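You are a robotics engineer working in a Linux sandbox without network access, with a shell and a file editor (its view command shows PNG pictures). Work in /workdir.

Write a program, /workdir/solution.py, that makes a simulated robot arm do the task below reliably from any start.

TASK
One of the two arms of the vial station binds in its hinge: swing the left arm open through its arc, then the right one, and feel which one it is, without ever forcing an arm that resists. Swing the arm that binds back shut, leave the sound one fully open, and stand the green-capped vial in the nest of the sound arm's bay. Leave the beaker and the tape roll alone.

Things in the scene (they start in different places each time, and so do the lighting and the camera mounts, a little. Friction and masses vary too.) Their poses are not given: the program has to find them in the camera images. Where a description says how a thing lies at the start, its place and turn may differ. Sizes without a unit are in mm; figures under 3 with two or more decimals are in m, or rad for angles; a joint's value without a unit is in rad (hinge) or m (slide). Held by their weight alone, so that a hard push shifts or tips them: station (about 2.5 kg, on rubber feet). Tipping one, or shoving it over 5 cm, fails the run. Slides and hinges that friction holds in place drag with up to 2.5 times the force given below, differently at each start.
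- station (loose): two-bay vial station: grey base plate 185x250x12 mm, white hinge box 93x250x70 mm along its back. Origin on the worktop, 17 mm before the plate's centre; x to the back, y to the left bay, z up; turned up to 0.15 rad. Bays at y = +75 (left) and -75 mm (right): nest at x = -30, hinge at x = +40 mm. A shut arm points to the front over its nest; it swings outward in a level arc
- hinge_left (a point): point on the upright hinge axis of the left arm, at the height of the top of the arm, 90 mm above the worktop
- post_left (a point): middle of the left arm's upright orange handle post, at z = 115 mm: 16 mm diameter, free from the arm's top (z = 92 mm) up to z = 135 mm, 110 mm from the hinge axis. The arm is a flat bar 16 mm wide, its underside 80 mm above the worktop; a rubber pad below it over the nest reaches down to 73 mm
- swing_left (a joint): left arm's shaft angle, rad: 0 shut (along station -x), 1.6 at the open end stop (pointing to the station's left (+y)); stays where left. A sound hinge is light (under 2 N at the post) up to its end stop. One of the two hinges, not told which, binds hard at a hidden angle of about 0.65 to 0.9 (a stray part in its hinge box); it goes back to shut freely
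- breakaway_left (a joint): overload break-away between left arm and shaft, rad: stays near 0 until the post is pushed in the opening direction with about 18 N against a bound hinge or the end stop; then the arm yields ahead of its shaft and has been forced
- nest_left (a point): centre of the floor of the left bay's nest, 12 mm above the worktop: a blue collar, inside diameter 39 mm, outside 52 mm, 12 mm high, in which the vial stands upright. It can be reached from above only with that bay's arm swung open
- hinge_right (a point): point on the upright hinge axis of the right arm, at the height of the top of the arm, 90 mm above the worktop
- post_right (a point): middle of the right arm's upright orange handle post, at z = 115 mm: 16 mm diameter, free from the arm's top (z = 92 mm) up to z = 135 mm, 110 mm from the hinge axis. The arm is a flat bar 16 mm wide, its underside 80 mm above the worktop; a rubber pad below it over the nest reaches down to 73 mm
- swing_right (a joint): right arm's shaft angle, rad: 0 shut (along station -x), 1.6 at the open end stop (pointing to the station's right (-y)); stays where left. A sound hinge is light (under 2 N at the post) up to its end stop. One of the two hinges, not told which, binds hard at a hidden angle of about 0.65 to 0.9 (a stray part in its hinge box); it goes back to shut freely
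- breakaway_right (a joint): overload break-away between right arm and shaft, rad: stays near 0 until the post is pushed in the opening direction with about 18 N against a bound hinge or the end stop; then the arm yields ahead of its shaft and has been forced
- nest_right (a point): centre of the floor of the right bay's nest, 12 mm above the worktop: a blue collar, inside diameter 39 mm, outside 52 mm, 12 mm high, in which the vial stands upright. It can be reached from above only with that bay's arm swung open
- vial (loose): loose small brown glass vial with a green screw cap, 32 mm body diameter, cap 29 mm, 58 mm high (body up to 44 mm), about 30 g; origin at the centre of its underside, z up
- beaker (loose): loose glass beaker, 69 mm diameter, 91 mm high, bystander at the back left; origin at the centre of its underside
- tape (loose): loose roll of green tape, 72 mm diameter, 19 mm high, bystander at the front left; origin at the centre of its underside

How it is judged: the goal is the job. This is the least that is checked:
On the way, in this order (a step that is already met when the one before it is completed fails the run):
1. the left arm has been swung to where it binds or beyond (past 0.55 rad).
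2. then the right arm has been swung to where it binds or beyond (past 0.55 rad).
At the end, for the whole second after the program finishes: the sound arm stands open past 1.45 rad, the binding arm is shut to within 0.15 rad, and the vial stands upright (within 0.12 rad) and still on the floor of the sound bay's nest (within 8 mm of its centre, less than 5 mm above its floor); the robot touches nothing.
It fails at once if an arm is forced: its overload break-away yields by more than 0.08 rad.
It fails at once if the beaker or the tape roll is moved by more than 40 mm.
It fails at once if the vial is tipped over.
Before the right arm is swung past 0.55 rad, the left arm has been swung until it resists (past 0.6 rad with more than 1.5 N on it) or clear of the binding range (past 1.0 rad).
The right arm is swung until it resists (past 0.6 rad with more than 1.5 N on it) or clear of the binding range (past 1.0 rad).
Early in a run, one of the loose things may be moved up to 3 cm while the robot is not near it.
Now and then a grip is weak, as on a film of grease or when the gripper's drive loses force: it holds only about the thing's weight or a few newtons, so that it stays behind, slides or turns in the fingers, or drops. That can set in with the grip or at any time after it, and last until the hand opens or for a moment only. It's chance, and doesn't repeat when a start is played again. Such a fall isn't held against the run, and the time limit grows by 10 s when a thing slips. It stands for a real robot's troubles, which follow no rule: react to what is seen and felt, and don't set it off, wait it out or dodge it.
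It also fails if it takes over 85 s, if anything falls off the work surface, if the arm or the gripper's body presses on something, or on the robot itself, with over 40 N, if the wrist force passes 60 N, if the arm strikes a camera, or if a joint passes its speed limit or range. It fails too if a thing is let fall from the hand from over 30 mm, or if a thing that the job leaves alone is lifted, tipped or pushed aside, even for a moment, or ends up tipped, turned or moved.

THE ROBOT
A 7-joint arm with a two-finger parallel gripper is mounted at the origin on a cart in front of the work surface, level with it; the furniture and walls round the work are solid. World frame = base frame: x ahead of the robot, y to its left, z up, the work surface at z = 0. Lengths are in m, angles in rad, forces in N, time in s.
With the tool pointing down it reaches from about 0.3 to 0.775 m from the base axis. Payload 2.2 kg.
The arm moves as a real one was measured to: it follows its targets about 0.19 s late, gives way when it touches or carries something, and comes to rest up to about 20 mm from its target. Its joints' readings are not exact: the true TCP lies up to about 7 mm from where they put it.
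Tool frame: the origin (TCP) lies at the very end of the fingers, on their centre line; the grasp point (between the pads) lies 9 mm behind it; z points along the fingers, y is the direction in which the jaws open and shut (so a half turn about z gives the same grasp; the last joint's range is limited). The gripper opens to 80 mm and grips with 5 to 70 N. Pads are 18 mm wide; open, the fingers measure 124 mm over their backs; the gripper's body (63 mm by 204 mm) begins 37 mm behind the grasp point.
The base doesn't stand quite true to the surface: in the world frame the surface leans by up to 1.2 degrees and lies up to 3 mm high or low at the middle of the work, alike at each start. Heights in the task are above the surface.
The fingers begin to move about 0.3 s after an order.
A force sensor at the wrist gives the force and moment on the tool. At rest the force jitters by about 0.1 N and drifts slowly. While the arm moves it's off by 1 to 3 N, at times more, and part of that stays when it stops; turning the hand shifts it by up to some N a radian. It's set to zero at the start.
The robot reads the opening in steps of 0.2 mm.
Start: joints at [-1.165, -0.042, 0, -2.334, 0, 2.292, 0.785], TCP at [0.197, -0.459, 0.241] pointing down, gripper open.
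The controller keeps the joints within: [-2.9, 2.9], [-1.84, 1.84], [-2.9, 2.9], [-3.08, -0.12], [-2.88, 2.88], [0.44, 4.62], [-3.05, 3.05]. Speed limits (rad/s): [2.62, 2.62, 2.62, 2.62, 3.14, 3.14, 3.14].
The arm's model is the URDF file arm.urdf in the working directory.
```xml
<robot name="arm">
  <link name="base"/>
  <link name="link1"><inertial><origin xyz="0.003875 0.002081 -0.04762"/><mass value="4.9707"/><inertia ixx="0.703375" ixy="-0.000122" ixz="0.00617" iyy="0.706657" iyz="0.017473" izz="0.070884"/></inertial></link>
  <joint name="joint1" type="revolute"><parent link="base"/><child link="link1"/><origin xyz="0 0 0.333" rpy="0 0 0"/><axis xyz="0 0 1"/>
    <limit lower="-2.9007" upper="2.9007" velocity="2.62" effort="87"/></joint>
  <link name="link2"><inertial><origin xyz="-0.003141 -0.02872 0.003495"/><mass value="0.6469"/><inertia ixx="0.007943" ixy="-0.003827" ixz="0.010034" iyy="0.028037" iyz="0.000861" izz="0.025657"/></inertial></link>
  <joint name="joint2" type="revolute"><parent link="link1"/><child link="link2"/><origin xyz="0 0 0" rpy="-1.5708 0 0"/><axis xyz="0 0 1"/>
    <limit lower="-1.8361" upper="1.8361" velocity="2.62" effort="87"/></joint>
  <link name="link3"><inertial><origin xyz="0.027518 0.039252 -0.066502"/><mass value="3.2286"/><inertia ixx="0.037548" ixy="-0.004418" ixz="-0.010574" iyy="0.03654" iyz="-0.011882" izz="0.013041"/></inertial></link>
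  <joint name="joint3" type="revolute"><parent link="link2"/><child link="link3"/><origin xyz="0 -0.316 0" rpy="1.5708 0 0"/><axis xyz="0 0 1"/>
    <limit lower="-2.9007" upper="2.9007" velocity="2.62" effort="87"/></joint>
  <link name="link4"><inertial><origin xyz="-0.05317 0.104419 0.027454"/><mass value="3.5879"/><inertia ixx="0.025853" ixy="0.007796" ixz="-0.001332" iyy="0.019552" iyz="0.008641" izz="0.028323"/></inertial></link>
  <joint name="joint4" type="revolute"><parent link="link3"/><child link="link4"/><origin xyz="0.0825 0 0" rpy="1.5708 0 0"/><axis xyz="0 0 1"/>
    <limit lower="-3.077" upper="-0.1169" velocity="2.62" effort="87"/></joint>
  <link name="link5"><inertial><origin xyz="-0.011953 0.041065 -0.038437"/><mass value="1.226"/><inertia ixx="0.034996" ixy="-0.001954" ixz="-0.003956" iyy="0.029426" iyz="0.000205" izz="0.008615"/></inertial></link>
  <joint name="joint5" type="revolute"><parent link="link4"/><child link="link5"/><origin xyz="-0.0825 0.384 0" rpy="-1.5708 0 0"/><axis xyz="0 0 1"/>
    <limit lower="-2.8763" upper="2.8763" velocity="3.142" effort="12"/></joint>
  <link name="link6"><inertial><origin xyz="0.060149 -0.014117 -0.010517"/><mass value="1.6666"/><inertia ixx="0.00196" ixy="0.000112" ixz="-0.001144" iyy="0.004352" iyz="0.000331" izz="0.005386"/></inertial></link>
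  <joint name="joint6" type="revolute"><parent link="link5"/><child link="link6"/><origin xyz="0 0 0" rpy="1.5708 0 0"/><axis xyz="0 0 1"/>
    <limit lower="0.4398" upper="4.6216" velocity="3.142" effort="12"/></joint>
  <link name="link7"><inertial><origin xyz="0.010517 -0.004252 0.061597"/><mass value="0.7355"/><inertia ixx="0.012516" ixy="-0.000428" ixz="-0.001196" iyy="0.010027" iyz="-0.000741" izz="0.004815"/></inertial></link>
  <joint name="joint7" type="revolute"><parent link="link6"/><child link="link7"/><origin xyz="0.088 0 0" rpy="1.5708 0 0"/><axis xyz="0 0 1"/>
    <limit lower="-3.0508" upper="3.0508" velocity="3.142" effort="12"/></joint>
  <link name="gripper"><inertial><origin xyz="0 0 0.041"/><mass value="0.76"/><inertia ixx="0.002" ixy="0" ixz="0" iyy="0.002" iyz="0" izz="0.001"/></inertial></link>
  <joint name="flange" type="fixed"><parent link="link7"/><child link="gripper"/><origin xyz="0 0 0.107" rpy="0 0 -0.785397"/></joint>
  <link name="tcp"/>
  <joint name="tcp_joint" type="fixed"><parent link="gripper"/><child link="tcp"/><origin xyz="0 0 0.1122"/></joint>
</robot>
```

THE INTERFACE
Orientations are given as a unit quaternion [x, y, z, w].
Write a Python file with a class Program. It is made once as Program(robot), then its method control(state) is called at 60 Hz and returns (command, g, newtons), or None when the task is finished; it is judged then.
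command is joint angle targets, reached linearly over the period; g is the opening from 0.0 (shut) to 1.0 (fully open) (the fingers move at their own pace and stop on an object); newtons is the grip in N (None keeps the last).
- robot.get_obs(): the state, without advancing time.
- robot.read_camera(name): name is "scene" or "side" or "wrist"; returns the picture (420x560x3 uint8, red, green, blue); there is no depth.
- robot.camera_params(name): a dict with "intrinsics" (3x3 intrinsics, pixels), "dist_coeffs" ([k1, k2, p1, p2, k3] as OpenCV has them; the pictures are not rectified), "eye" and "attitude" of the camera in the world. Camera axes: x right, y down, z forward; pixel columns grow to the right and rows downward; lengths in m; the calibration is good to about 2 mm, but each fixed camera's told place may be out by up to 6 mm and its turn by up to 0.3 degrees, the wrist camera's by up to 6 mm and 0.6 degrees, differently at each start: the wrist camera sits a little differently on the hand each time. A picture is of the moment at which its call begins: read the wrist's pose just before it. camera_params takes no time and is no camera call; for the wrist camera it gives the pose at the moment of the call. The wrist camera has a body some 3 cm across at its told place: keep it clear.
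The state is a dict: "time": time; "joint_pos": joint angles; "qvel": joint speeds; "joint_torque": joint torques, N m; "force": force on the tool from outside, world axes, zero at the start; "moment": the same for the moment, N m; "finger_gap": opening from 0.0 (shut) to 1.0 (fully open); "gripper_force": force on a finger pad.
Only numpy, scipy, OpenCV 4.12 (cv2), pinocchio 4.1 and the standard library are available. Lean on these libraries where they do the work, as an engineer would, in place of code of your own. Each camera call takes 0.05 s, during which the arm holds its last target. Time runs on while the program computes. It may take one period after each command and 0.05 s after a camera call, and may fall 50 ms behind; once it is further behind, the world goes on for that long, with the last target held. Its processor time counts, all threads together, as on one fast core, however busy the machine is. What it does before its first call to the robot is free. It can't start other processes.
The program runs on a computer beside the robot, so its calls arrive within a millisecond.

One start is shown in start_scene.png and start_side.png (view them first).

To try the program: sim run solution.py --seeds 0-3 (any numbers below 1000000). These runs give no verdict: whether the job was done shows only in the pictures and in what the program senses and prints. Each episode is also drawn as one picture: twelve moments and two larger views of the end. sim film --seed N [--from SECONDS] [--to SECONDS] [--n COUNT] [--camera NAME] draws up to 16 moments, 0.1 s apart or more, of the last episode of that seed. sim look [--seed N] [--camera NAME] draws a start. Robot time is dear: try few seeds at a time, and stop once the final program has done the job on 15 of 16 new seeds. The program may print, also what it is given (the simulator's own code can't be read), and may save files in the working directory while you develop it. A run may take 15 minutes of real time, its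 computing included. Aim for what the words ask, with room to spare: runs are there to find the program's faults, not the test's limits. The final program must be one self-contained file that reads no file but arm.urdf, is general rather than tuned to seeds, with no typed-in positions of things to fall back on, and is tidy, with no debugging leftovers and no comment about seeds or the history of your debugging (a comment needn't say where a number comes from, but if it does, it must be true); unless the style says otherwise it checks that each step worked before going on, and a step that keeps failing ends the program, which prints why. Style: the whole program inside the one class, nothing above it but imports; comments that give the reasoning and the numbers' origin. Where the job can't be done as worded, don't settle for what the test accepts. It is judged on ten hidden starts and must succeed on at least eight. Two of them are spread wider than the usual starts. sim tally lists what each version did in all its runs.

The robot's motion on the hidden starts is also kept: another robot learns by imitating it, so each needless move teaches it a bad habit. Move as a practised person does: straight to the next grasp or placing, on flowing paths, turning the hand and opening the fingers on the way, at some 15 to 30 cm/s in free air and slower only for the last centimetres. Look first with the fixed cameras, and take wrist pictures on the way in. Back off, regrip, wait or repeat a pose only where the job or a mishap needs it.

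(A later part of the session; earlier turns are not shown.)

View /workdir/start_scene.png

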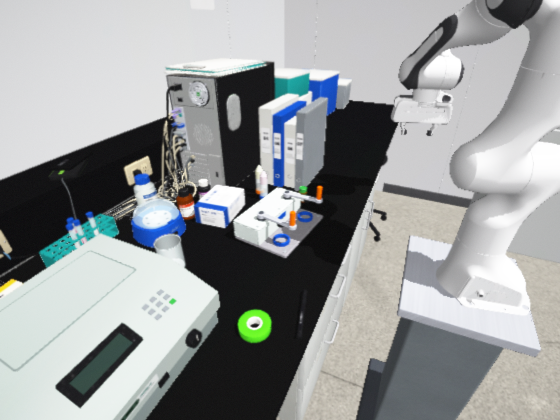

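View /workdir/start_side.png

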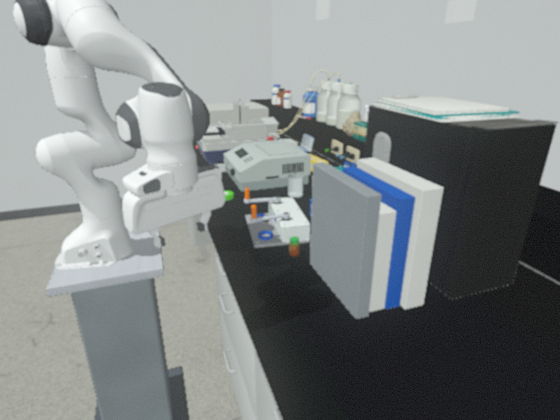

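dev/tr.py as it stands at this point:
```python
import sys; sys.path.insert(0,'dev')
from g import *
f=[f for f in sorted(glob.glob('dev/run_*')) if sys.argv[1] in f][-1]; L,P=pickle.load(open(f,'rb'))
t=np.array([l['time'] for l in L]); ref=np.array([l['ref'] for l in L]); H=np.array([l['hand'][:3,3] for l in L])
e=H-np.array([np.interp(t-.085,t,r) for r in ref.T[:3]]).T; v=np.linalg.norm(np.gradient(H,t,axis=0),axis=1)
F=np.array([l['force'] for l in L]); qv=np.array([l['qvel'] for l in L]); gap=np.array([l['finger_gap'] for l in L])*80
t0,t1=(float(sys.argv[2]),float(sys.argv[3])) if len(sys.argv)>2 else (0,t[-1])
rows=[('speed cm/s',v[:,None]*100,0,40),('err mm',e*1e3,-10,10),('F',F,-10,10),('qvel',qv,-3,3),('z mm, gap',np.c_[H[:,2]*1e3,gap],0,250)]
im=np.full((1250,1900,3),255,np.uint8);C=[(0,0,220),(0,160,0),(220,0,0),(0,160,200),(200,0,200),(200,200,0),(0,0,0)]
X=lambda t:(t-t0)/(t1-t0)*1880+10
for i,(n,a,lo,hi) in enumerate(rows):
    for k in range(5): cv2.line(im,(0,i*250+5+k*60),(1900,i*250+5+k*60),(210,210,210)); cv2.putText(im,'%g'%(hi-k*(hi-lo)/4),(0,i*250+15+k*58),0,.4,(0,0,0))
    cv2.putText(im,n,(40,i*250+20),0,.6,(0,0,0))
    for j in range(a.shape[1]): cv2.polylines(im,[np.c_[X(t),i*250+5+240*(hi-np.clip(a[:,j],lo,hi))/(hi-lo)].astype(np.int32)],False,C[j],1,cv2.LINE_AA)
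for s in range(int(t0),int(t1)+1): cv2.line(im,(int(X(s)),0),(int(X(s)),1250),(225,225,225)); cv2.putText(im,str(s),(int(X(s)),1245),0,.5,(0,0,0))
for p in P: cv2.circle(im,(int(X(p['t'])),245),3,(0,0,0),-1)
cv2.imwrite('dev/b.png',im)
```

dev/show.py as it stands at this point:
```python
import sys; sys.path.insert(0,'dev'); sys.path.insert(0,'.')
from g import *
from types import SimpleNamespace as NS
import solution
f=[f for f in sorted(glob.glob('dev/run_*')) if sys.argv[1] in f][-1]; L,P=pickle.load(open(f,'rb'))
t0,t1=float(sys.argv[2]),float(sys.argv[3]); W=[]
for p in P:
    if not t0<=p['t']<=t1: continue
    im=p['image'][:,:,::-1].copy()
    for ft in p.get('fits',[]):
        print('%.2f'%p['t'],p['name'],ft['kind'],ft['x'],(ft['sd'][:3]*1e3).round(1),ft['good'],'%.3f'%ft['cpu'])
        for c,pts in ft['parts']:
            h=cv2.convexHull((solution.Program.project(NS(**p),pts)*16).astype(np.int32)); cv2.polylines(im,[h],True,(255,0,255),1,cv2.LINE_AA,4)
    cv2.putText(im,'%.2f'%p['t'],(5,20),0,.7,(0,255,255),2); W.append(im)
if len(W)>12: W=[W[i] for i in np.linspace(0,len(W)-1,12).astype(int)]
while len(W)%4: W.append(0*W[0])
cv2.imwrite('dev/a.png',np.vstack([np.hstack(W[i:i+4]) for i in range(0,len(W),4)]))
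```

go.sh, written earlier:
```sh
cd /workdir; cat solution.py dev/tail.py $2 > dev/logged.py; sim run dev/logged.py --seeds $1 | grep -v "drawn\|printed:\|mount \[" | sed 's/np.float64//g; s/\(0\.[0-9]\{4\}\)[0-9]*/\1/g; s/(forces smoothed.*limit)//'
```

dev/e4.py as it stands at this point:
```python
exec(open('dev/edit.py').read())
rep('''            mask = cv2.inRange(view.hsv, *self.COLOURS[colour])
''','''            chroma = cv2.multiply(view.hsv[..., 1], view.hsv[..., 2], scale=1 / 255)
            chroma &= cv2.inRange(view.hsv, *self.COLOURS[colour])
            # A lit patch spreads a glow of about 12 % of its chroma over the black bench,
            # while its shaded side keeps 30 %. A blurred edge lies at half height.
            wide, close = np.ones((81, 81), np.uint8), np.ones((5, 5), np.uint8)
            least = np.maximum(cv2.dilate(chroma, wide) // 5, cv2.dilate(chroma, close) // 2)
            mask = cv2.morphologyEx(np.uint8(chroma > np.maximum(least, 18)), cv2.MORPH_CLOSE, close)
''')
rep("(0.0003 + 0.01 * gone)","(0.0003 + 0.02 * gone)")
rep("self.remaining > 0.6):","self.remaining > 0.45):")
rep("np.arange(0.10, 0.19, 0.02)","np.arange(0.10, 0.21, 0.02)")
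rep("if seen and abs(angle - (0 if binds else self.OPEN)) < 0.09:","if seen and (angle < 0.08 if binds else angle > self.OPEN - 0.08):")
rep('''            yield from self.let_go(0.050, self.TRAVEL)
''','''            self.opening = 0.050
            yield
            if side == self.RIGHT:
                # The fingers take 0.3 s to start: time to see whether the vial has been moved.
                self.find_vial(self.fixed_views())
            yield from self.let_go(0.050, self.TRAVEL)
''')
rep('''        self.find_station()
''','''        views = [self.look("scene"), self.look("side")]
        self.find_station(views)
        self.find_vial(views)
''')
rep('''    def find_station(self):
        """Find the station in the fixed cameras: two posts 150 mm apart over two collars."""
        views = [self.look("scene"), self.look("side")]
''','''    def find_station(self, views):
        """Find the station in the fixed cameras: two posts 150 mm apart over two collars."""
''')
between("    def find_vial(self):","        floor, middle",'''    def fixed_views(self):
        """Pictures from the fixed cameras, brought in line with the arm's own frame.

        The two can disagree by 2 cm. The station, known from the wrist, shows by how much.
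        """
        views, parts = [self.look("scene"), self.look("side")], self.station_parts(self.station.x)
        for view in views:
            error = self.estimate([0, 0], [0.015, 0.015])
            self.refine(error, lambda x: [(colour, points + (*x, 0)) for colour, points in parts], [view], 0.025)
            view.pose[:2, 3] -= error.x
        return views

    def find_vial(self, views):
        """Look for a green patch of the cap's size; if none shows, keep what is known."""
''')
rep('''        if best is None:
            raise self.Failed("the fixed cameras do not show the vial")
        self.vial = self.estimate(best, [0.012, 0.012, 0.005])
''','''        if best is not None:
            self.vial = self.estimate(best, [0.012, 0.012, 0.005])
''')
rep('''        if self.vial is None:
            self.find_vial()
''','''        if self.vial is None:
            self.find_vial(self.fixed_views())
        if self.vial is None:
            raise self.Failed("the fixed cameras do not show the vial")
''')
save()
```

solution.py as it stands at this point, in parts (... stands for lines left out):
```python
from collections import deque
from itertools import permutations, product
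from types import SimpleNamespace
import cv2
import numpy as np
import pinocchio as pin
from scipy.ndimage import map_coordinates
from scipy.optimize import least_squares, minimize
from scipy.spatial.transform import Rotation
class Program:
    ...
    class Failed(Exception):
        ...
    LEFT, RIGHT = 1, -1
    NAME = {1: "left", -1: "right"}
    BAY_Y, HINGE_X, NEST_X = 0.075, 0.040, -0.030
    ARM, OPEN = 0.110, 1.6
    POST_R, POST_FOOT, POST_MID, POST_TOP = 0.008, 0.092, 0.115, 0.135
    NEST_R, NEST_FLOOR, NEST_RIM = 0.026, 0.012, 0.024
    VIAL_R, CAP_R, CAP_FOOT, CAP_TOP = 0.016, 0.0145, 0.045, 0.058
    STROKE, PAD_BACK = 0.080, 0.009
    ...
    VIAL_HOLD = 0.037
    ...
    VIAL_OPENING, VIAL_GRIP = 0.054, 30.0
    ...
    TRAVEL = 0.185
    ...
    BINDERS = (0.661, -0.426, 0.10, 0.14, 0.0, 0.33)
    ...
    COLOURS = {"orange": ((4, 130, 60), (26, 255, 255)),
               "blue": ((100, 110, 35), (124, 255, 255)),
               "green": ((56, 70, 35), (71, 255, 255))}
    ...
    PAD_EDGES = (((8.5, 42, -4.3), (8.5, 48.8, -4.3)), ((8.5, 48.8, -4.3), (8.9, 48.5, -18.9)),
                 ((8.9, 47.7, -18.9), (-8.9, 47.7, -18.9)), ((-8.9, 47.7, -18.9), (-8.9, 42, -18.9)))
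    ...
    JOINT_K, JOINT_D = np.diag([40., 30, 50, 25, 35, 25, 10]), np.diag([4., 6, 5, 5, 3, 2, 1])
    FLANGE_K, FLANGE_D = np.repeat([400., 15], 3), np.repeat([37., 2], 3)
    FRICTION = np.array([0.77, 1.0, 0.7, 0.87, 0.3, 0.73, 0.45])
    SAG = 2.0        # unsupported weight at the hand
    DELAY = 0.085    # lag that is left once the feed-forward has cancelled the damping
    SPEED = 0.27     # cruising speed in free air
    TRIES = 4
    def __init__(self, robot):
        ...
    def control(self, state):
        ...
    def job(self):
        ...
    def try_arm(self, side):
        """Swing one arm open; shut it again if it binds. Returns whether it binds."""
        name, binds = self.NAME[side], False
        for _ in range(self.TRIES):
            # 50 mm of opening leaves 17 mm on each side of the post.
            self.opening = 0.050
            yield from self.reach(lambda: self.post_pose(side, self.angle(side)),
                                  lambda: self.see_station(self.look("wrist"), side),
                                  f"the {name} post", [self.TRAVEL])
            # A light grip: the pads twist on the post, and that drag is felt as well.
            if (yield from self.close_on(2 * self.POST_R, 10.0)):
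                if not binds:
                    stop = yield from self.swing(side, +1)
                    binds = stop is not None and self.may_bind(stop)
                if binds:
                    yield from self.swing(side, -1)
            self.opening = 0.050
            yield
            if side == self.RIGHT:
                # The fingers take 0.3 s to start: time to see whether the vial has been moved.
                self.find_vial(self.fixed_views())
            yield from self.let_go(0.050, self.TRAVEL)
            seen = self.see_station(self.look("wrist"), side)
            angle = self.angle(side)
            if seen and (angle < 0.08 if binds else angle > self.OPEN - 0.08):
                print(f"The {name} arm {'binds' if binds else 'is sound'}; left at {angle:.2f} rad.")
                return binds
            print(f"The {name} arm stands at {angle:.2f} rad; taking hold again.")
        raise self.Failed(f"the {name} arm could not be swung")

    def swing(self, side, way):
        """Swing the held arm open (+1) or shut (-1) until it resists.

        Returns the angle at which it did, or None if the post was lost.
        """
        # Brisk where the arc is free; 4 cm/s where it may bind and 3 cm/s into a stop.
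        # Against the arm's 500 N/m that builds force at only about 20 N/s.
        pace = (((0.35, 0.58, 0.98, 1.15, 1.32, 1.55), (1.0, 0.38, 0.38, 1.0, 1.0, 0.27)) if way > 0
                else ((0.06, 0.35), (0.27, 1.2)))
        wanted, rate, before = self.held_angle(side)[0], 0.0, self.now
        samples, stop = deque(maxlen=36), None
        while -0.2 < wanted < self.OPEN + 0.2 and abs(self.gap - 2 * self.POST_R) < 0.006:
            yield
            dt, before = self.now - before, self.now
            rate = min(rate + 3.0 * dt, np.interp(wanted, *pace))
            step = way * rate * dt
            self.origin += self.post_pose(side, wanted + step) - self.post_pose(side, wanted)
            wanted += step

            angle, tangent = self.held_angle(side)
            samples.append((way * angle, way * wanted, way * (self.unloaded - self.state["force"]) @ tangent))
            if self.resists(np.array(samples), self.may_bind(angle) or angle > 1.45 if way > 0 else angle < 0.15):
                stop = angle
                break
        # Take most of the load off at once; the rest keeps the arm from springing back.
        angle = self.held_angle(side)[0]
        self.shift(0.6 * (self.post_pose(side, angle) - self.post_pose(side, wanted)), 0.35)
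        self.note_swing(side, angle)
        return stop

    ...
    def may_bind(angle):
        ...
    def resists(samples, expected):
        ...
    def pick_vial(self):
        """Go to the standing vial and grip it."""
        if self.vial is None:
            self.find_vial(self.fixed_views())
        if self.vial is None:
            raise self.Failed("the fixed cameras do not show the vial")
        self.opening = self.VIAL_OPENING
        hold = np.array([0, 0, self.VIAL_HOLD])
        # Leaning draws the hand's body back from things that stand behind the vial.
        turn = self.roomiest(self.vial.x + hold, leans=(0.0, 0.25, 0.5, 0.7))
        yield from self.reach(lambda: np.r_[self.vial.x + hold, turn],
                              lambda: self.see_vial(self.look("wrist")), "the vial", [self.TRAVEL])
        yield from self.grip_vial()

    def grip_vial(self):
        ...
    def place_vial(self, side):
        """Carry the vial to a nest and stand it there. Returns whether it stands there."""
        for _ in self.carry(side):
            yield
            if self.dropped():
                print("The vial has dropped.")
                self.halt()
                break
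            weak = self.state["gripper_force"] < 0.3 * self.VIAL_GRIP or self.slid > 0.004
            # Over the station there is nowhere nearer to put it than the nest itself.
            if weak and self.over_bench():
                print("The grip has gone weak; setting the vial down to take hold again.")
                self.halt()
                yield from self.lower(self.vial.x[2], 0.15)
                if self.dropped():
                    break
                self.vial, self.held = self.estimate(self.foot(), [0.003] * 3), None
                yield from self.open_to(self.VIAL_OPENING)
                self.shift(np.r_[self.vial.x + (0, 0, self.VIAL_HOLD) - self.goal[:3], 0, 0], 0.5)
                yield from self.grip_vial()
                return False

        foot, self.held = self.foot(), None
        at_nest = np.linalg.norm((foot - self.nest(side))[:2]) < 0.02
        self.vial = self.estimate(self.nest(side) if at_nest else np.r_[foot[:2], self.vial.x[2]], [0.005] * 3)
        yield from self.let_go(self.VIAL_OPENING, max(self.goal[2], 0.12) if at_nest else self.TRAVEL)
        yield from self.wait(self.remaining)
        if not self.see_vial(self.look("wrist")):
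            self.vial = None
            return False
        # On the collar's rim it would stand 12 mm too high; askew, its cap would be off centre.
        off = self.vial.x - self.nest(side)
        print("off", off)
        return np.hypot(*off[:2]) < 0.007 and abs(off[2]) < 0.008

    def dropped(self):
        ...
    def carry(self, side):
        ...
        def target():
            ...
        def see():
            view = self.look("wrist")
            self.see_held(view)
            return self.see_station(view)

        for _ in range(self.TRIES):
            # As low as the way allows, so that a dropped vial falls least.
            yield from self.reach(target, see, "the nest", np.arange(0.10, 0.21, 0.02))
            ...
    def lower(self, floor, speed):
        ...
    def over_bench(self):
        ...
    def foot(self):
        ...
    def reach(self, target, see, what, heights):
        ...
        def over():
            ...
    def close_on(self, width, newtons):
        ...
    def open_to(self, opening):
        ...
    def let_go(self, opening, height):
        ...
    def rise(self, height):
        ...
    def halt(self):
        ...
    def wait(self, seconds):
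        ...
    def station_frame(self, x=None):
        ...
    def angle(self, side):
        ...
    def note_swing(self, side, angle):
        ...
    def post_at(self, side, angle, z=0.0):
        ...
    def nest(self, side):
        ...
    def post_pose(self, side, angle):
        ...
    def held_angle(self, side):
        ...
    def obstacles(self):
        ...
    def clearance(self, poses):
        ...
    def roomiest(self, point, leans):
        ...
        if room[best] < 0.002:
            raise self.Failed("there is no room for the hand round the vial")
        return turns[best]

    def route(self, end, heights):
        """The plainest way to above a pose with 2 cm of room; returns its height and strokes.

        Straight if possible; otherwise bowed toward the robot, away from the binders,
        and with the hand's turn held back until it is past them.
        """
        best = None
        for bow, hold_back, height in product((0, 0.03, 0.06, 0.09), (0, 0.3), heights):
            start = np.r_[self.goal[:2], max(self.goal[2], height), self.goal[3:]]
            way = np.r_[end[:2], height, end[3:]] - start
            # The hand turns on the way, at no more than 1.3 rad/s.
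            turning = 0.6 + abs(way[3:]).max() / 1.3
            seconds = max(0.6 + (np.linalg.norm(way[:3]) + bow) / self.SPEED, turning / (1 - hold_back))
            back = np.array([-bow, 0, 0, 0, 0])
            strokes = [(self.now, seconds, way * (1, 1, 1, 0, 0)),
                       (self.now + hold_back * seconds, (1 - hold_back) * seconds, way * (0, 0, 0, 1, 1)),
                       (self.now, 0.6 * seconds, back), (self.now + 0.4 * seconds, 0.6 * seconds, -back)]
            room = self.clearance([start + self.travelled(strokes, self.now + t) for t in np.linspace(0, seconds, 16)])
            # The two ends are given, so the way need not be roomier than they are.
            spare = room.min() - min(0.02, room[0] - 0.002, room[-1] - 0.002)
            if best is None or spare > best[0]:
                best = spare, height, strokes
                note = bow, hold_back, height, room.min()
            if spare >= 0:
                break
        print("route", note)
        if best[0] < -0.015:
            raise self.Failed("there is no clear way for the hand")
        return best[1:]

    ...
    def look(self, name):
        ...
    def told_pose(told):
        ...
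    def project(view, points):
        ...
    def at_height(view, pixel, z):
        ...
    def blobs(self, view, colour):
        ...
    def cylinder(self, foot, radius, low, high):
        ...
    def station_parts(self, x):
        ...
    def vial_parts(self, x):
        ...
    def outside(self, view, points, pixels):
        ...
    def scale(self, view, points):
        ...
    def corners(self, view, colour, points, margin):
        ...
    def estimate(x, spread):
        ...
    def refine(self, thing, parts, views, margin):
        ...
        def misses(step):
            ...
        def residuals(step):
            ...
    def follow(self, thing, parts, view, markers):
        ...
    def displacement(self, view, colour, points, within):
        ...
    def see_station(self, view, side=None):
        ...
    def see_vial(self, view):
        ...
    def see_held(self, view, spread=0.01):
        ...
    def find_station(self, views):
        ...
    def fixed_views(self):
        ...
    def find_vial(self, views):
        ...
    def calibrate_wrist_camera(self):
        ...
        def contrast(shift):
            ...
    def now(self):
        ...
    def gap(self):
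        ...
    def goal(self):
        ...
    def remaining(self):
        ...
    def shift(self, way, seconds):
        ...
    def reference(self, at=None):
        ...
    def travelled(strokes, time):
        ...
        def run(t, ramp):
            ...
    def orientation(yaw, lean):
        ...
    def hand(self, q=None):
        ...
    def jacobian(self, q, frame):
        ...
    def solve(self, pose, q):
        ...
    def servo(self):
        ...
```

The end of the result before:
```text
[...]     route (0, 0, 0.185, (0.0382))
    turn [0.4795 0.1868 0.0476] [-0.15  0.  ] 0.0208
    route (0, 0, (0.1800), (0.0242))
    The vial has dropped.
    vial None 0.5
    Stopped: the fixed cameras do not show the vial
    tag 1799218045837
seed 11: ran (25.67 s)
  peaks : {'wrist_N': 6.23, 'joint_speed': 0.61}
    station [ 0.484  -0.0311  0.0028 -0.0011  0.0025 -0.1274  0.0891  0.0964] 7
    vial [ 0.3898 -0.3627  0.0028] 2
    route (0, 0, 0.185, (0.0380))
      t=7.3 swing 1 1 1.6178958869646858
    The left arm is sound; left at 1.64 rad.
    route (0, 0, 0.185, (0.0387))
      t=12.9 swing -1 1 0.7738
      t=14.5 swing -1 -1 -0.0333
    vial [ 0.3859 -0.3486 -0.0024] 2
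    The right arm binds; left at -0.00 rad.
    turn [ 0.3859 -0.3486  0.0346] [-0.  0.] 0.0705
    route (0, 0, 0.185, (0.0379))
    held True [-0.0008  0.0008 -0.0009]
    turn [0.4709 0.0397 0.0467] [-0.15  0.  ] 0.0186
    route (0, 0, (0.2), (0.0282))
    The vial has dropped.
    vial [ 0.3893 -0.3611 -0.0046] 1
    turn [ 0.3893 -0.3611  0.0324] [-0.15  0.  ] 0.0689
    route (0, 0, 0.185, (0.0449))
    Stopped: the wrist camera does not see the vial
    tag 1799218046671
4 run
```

```bash
cd /workdir; python3 - <<'E'
import cv2,glob,numpy as np,os
fs=sorted(glob.glob('pics/film_*'),key=os.path.getmtime)[-4:]; fs=sorted(fs,key=lambda f:int(f.split('_')[-1][:-4])); print(fs)
cv2.imwrite('dev/a.png',np.vstack([np.hstack([cv2.imread(f)[675:] for f in fs[i:i+2]]) for i in (0,2)]))
E
python3 dev/tr.py 46719 4 10; python3 dev/show.py 46719 2 11 | cut -c1-150; cp dev/a.png dev/c.png; python3 - <<'E'
import cv2,glob,numpy as np,os
fs=sorted(glob.glob('/workdir/pics/film_*'),key=os.path.getmtime)[-4:]; fs=sorted(fs,key=lambda f:int(f.split('_')[-1][:-4]))
cv2.imwrite('/workdir/dev/a.png',np.vstack([np.hstack([cv2.imread(f)[675:] for f in fs[i:i+2]]) for i in (0,2)]))
E
```

View /workdir/dev/a.png

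View /workdir/dev/b.png

```text
['pics/film_37_8.png', 'pics/film_37_9.png', 'pics/film_37_10.png', 'pics/film_37_11.png']
2.28 wrist station_parts [ 0.5417  0.1487 -0.01   -0.0071 -0.0154  0.0844  0.0425 -0.0093] [3.1 1.1 1.5] {1, 3} 0.036
2.55 wrist station_parts [ 0.5404  0.1473 -0.0064  0.0103 -0.0206  0.0973  0.0425 -0.0178] [0.2 0.3 0.6] {1, 2, 3} 0.032
2.82 wrist station_parts [ 0.54    0.1455 -0.0024  0.0038 -0.019   0.0896  0.0789  0.0025] [0.2 0.2 0.5] {0, 1, 2, 3} 0.048
3.08 wrist station_parts [ 0.5403  0.1448 -0.0006 -0.0021 -0.0194  0.0859  0.0729  0.012 ] [0.2 0.3 0.4] {0, 1, 3} 0.048
3.35 wrist station_parts [ 0.5401  0.1447 -0.0003 -0.0062 -0.0177  0.0844  0.0615  0.0189] [0.2 0.2 0.4] {0, 1, 2, 3} 0.036
3.62 wrist station_parts [ 0.5394  0.1455 -0.0008 -0.0114 -0.0179  0.0857  0.0534  0.0223] [0.2 0.2 0.3] {0, 2, 3} 0.036
8.95 wrist station_parts [ 0.5474  0.1496 -0.0041 -0.0133 -0.0188  0.0935  1.6632  0.0231] [0.4 0.2 0.5] {0, 2} 0.064
9.73 wrist station_parts [ 0.5465  0.1461 -0.     -0.0224 -0.0238  0.0645  1.6342  0.0263] [0.2 0.2 0.4] {0, 2, 3} 0.028
10.00 wrist station_parts [ 0.5455  0.145  -0.0002 -0.0272 -0.0264  0.0604  1.6322  0.033 ] [0.2 0.2 0.4] {0, 1, 2, 3} 0.047
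10.27 wrist station_parts [ 0.545   0.1446 -0.0013 -0.0257 -0.0269  0.0574  1.6308  0.0332] [0.3 0.3 0.4] {1, 2, 3} 0.020
10.53 wrist station_parts [ 0.5444  0.1441 -0.0023 -0.0252 -0.0276  0.0556  1.6303  0.0318] [0.2 0.2 0.4] {1, 2, 3} 0.044
10.78 wrist station_parts [ 0.5446  0.1442 -0.0027 -0.0237 -0.0258  0.0519  1.6282  0.0272] [0.2 0.2 0.4] {1, 2, 3} 0.036
```

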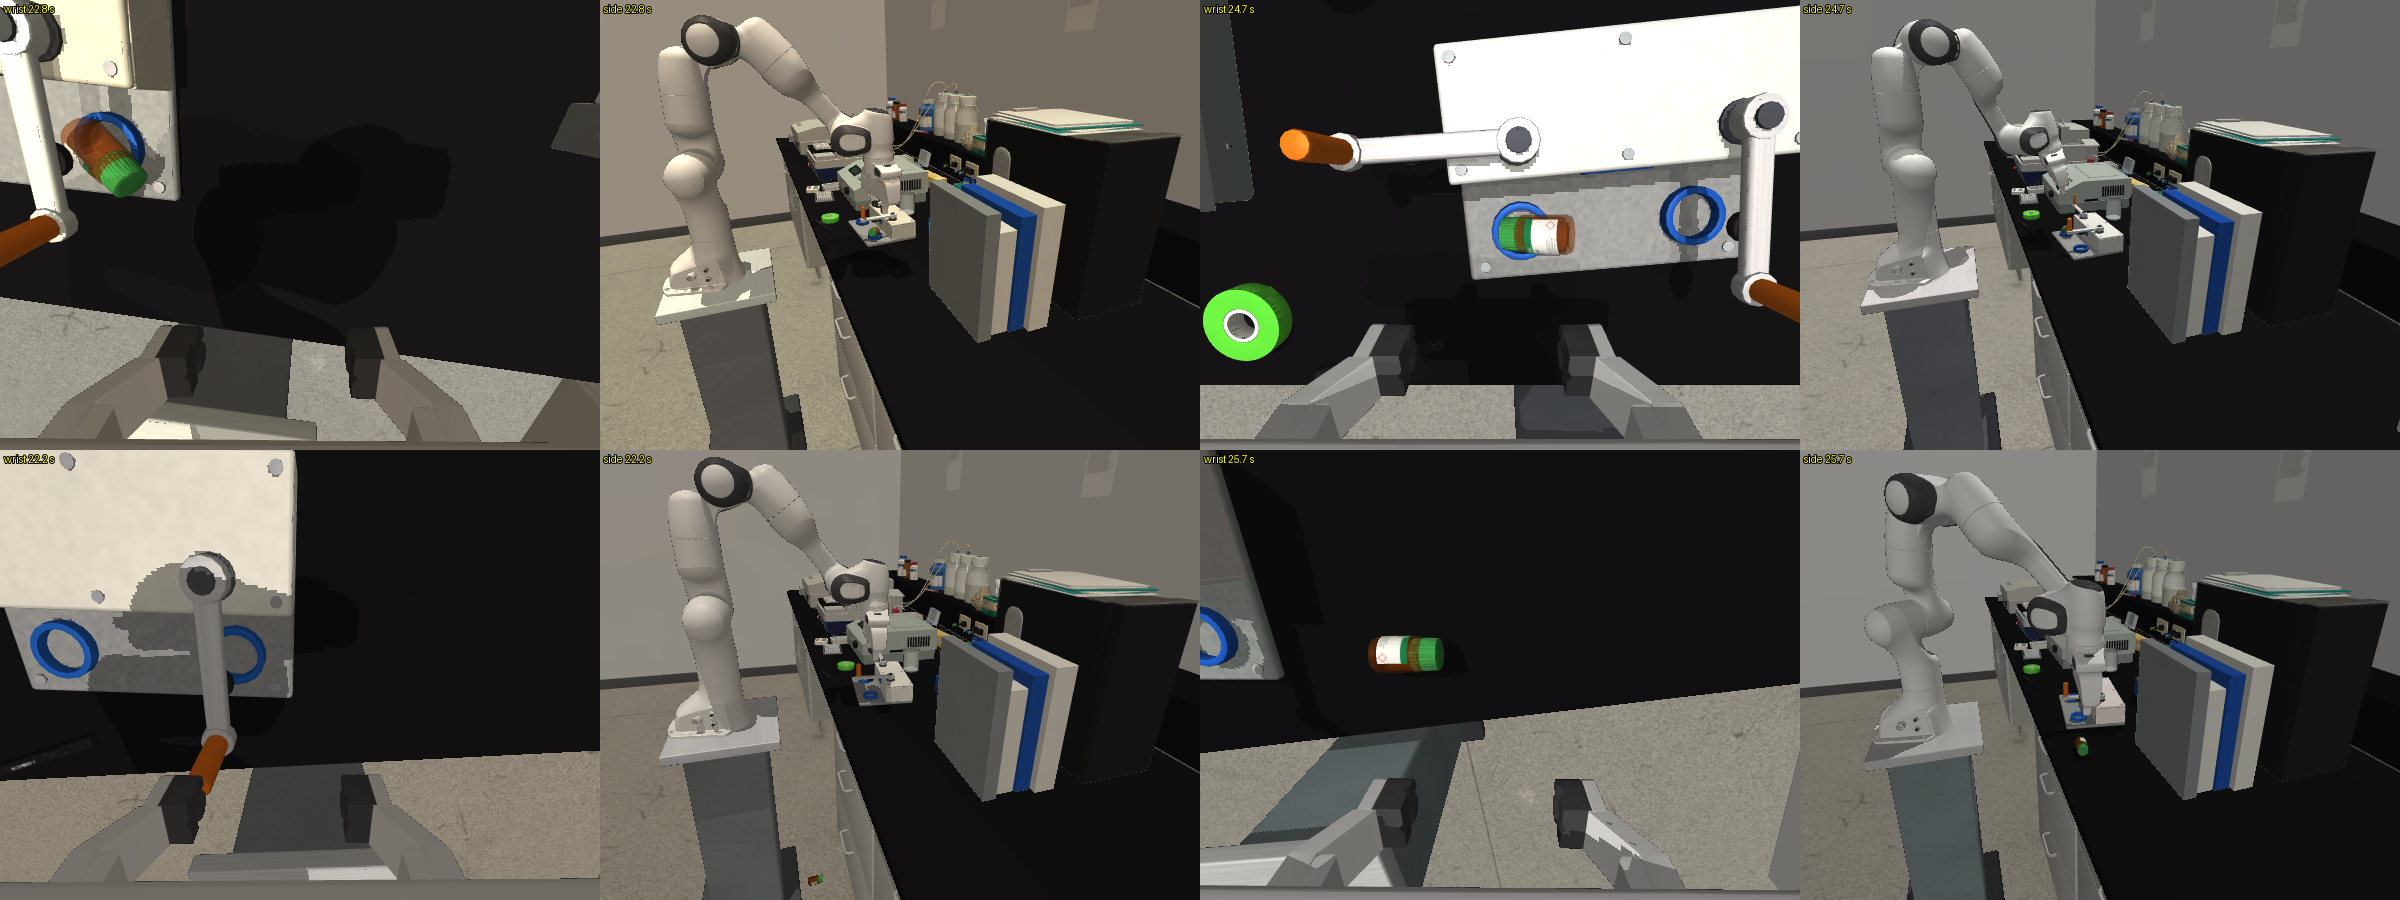

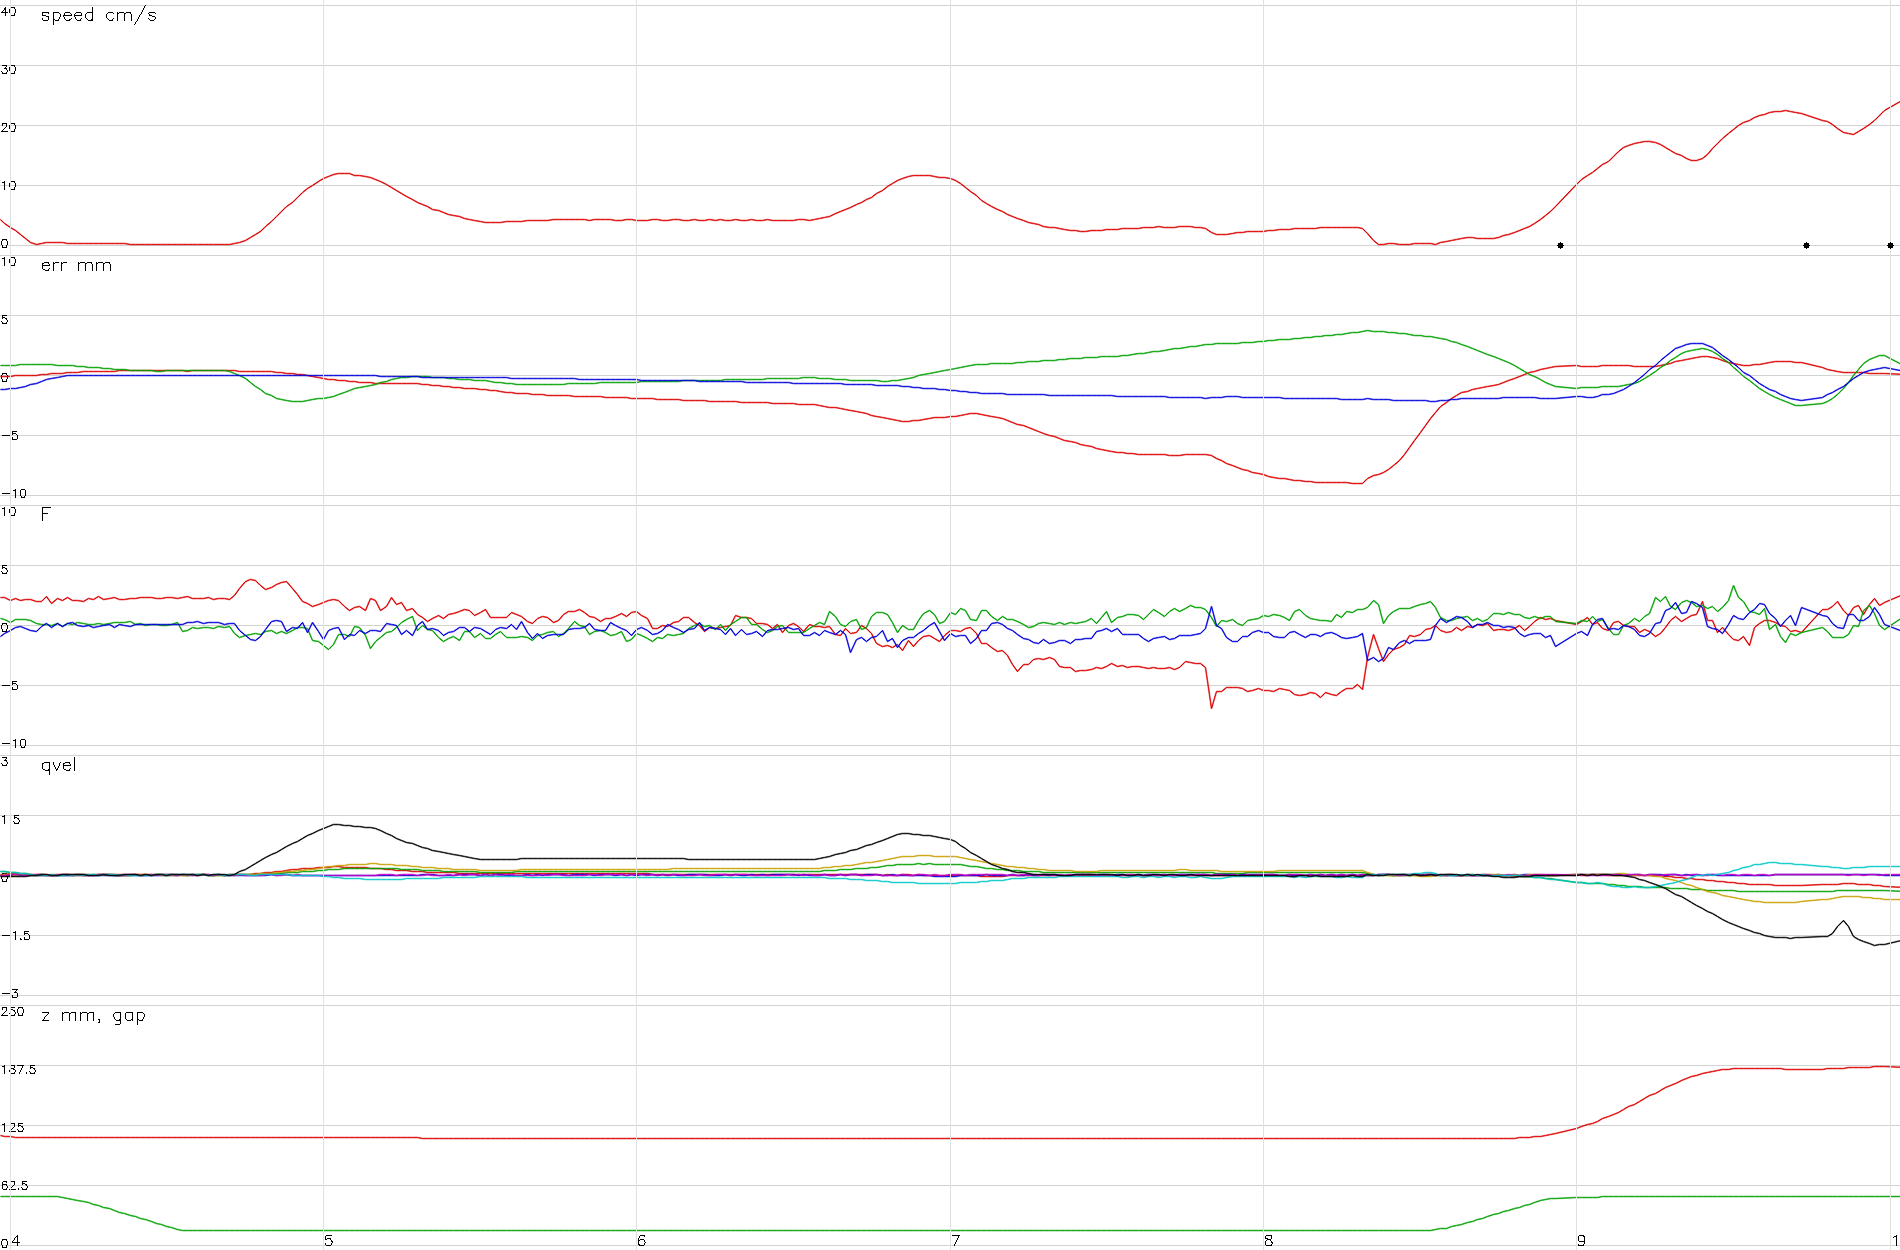

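```bash
cd /workdir; cat > dev/e5.py <<'E'
exec(open('dev/edit.py').read())
rep("self.close_on(2 * self.POST_R, 10.0)","self.close_on(2 * self.POST_R, 6.0)")
rep("Returns the angle at which it did, or None if the post was lost.","Returns the angle at which it did, or None if the post was lost or the arc ran out.")
rep("""                stop = angle
                break
""","""                stop = angle
                break
            # Past an end of the arc it can only be the station that is moving.
            if angle > self.OPEN + 0.025 if way > 0 else angle < -0.035:
                break
""")
rep("np.arange(0.10, 0.21, 0.02)","np.arange(0.08, 0.21, 0.02)")
rep("for bow, hold_back, height in product((0, 0.03, 0.06, 0.09), (0, 0.3), heights):","for height, bow, hold_back in product(heights, (0, 0.03, 0.06, 0.09, 0.12), (0, 0.3)):")
rep("""            room = self.clearance([start + self.travelled(strokes, self.now + t) for t in np.linspace(0, seconds, 16)])
""","""            path = np.array([start + self.travelled(strokes, self.now + t) for t in np.linspace(0, seconds, 20)])
            # The reach ends 0.3 m from the base, and so does the bench: bow no nearer than 0.35.
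            if bow and path[:, 0].min() < min(0.35, start[0], end[0]) - 0.005:
                continue
            room = self.clearance(path)
""")
rep("""        Straight if possible; otherwise bowed toward the robot, away from the binders,
        and with the hand's turn held back until it is past them.""","""        As low and as straight as possible; otherwise bowed toward the robot, round the
        binders or a post, and with the hand's turn held back until it is past them.""")
rep('"the vial", [self.TRAVEL])','"the vial standing", [self.TRAVEL])')
rep("np.r_[foot[:2], self.vial.x[2]], [0.005] * 3)","np.r_[foot[:2], self.vial.x[2]], [0.007] * 3)")
save()
E
python3 dev/e5.py; bash dev/go.sh 8-15 dev/drop.py | grep -v "station \[\|arm \|held\|tag"; cat > dev/ends.py <<'E'
import cv2,glob,numpy as np,os,sys
n=int(sys.argv[1]); fs=sorted(glob.glob('/workdir/pics/film_*'),key=os.path.getmtime)[-n:]; fs=sorted(fs,key=lambda f:int(f.split('_')[-1][:-4])); print(fs)
W=[cv2.resize(cv2.imread(f)[675:],None,fx=.8,fy=.8,interpolation=cv2.INTER_AREA) for f in fs]
for w,f in zip(W,fs): cv2.putText(w,f.split('_')[-1][:-4],(200,25),0,.8,(0,0,255),2)
if n%2: W.append(0*W[0])
cv2.imwrite('/workdir/dev/a.png',np.vstack([np.hstack(W[i:i+2]) for i in range(0,n,2)]))
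E
python3 dev/ends.py 8
```

View /workdir/dev/a.png

```text
seed 8: ran (25.67 s, 0.12 s of it while the program computed)
  peaks : {'wrist_N': 6.27, 'joint_speed': 0.59}
    vial [ 0.4649 -0.2178 -0.0021] 2
    route (0, 0, 0.185, (0.0425))
      t=7.9 swing 1 1 1.6221834789857028
    route (0, 0, 0.185, (0.0420))
      t=13.2 swing -1 1 0.7659
      t=14.8 swing -1 -1 -0.0215
    vial [ 0.4815 -0.2132 -0.0029] 2
    turn [ 0.4815 -0.2132  0.0341] [0.15 0.  ] 0.0338
    route (0, 0, 0.185, (0.0334))
    turn [0.5034 0.2181 0.0454] [0.15 0.  ] 0.0159
    route (0.12, 0, (0.1600), (0.0272))
    The grip has gone weak; setting the vial down to take hold again.
    vial [ 0.3817  0.1448 -0.0108] 1
    turn [0.3817 0.1448 0.0262] [0.15 0.  ] 0.0332
    route (0, 0, 0.185, (0.0878))
    Stopped: the wrist camera does not see the vial standing
seed 9: ran (21.53 s, 0.05 s of it while the program computed)
  peaks : {'wrist_N': 6.0, 'joint_speed': 0.6}
    vial [ 0.5072 -0.1934  0.0007] 1
    route (0, 0, 0.185, (0.0403))
      t=7.7 swing 1 1 1.6221076830775967
    route (0, 0, 0.185, (0.0397))
      t=13.1 swing -1 1 0.7839
      t=14.6 swing -1 -1 -0.0155
    vial [ 0.5363 -0.1942 -0.0016] 1
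    turn [ 0.5363 -0.1942  0.0354] [-0.45  0.  ] 0.0252
    route (0, 0, 0.185, (0.0305))
    turn [0.4906 0.1272 0.0458] [-0.  0.] 0.0156
    route (0.12, 0, (0.14), (0.0200))
    The grip has gone weak; setting the vial down to take hold again.
    vial None 0.5
    Stopped: the fixed cameras do not show the vial
seed 10: ran (25.27 s, 0.17 s of it while the program computed)
  peaks : {'wrist_N': 5.87, 'joint_speed': 0.59}
    vial [ 0.4404 -0.1564 -0.    ] 2
    route (0, 0, 0.185, (0.0403))
      t=7.8 swing 1 1 1.6194104372789406
    route (0, 0, 0.185, (0.0433))
      t=13.1 swing -1 1 0.7938
      t=14.6 swing -1 -1 -0.0074
    vial [ 0.4497 -0.1831 -0.002 ] 2
    turn [ 0.4497 -0.1831  0.035 ] [-0.  0.] 0.0717
    route (0, 0, 0.185, (0.0381))
    turn [0.4795 0.1868 0.0477] [-0.15  0.  ] 0.0208
    route (0, 0, (0.1800), (0.0235))
    The vial has dropped.
    vial [ 0.3759  0.2055 -0.0029] 1
    turn [0.3759 0.2055 0.0341] [-0.15  0.  ] 0.0515
    route (0, 0, 0.185, (0.0525))
    Stopped: the wrist camera does not see the vial standing
seed 11: ran (25.0 s, 0.05 s of it while the program computed)
  peaks : {'wrist_N': 6.89, 'joint_speed': 0.62}
    vial [ 0.3898 -0.3627  0.0028] 2
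    route (0, 0, 0.185, (0.0387))
      t=7.2 swing 1 1 1.617320633283107
    route (0, 0, 0.185, (0.0386))
      t=12.9 swing -1 1 0.7726
      t=14.5 swing -1 -1 None
    vial [ 0.3861 -0.3485 -0.0021] 2
    turn [ 0.3861 -0.3485  0.0349] [-0.  0.] 0.0703
    route (0, 0, 0.185, (0.0376))
    turn [0.471  0.0396 0.0468] [-0.15  0.  ] 0.0185
    route (0, 0, (0.2), (0.0271))
    The vial has dropped.
    vial [ 0.3064 -0.0779 -0.0067] 1
    turn [ 0.3064 -0.0779  0.0303] [0.45 0.  ] 0.0303
    route (0, 0, 0.185, (0.0490))
    Stopped: the wrist camera does not see the vial standing
seed 12: ran (22.63 s, 0.13 s of it while the program computed)
  peaks : {'wrist_N': 5.35, 'joint_speed': 0.56}
    vial [ 0.41   -0.3192  0.0024] 1
    route (0, 0, 0.185, (0.0377))
      t=8.0 swing 1 1 None
    route (0, 0, 0.185, (0.0437))
      t=13.4 swing -1 1 0.7924
      t=14.9 swing -1 -1 -0.0093
    vial [ 0.4116 -0.3087 -0.0019] 2
    turn [ 0.4116 -0.3087  0.0351] [-0.  0.] 0.0520
    route (0, 0, 0.185, (0.0393))
    turn [0.5349 0.2384 0.0467] [-0.  0.] 0.0147
    route (0, 0, (0.2), (0.0270))
    The grip has gone weak; setting the vial down to take hold again.
    vial None 0.5
    Stopped: the fixed cameras do not show the vial
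seed 13: ran (22.72 s)
  peaks : {'wrist_N': 6.24, 'joint_speed': 0.48}
    vial [ 0.4633 -0.1615 -0.0008] 1
    route (0, 0, 0.185, (0.0416))
      t=5.6 swing 1 1 0.7487
      t=7.1 swing 1 -1 -0.0002
    route (0, 0, 0.185, (0.0363))
      t=13.4 swing -1 1 1.596555851470345
    vial [ 0.4659 -0.1853 -0.0002] 2
    turn [ 0.4659 -0.1853  0.0368] [0.9 0. ] 0.0206
    route (0, 0, 0.185, (0.0288))
    turn [ 0.4905 -0.05    0.0442] [-0.  0.] 0.0178
    route (0.03, 0, (0.08), (0.0291))
    The grip has gone weak; setting the vial down to take hold again.
    vial [ 0.3865 -0.2361 -0.0057] 1
    turn [ 0.3865 -0.2361  0.0313] [0.3 0. ] 0.0721
    route (0, 0, 0.185, (0.0733))
    Stopped: the wrist camera does not see the vial standing
seed 14: ran (24.05 s)
  peaks : {'wrist_N': 5.37, 'joint_speed': 0.59}
    vial None 0.5
    route (0, 0, 0.185, (0.0436))
      t=7.4 swing 1 1 None
    route (0, 0, 0.185, (0.0391))
      t=12.8 swing -1 1 0.8010
      t=14.3 swing -1 -1 -0.0031
    vial [ 0.5721 -0.2014 -0.0024] 1
    turn [ 0.5721 -0.2014  0.0346] [1.2 0. ] 0.0203
    route (0, 0, 0.185, (0.0203))
    turn [0.5318 0.0711 0.0468] [0.3 0. ] 0.0159
    route (0.12, 0, (0.1200), (0.0169))
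    The vial has dropped.
    vial [ 0.4071 -0.0216 -0.0036] 1
    turn [ 0.4071 -0.0216  0.0334] [0.3 0. ] 0.0322
    route (0, 0, 0.185, (0.0555))
    Stopped: the wrist camera does not see the vial standing
seed 15: ran (22.28 s)
  peaks : {'wrist_N': 7.19, 'joint_speed': 0.61}
    vial [ 0.4286 -0.1947 -0.0024] 2
    route (0, 0, 0.185, (0.0433))
      t=7.4 swing 1 1 None
    route (0, 0, 0.185, (0.0407))
      t=13.2 swing -1 1 0.7988
      t=14.7 swing -1 -1 -0.0161
    vial [ 0.4573 -0.1957 -0.0024] 1
    turn [ 0.4573 -0.1957  0.0346] [0.75 0.  ] 0.0270
    route (0, 0, 0.185, (0.0333))
    turn [0.4898 0.0785 0.0477] [0.15 0.  ] 0.0141
    route (0.12, 0, (0.1600), (0.0261))
    The vial has dropped.
    vial None 0.5
    Stopped: the fixed cameras do not show the vial
8 run
['/workdir/pics/film_45_8.png', '/workdir/pics/film_45_9.png', '/workdir/pics/film_45_10.png', '/workdir/pics/film_45_11.png', '/workdir/pics/film_45_12.png', '/workdir/pics/film_45_13.png', '/workdir/pics/film_45_14.png', '/workdir/pics/film_45_15.png']
```

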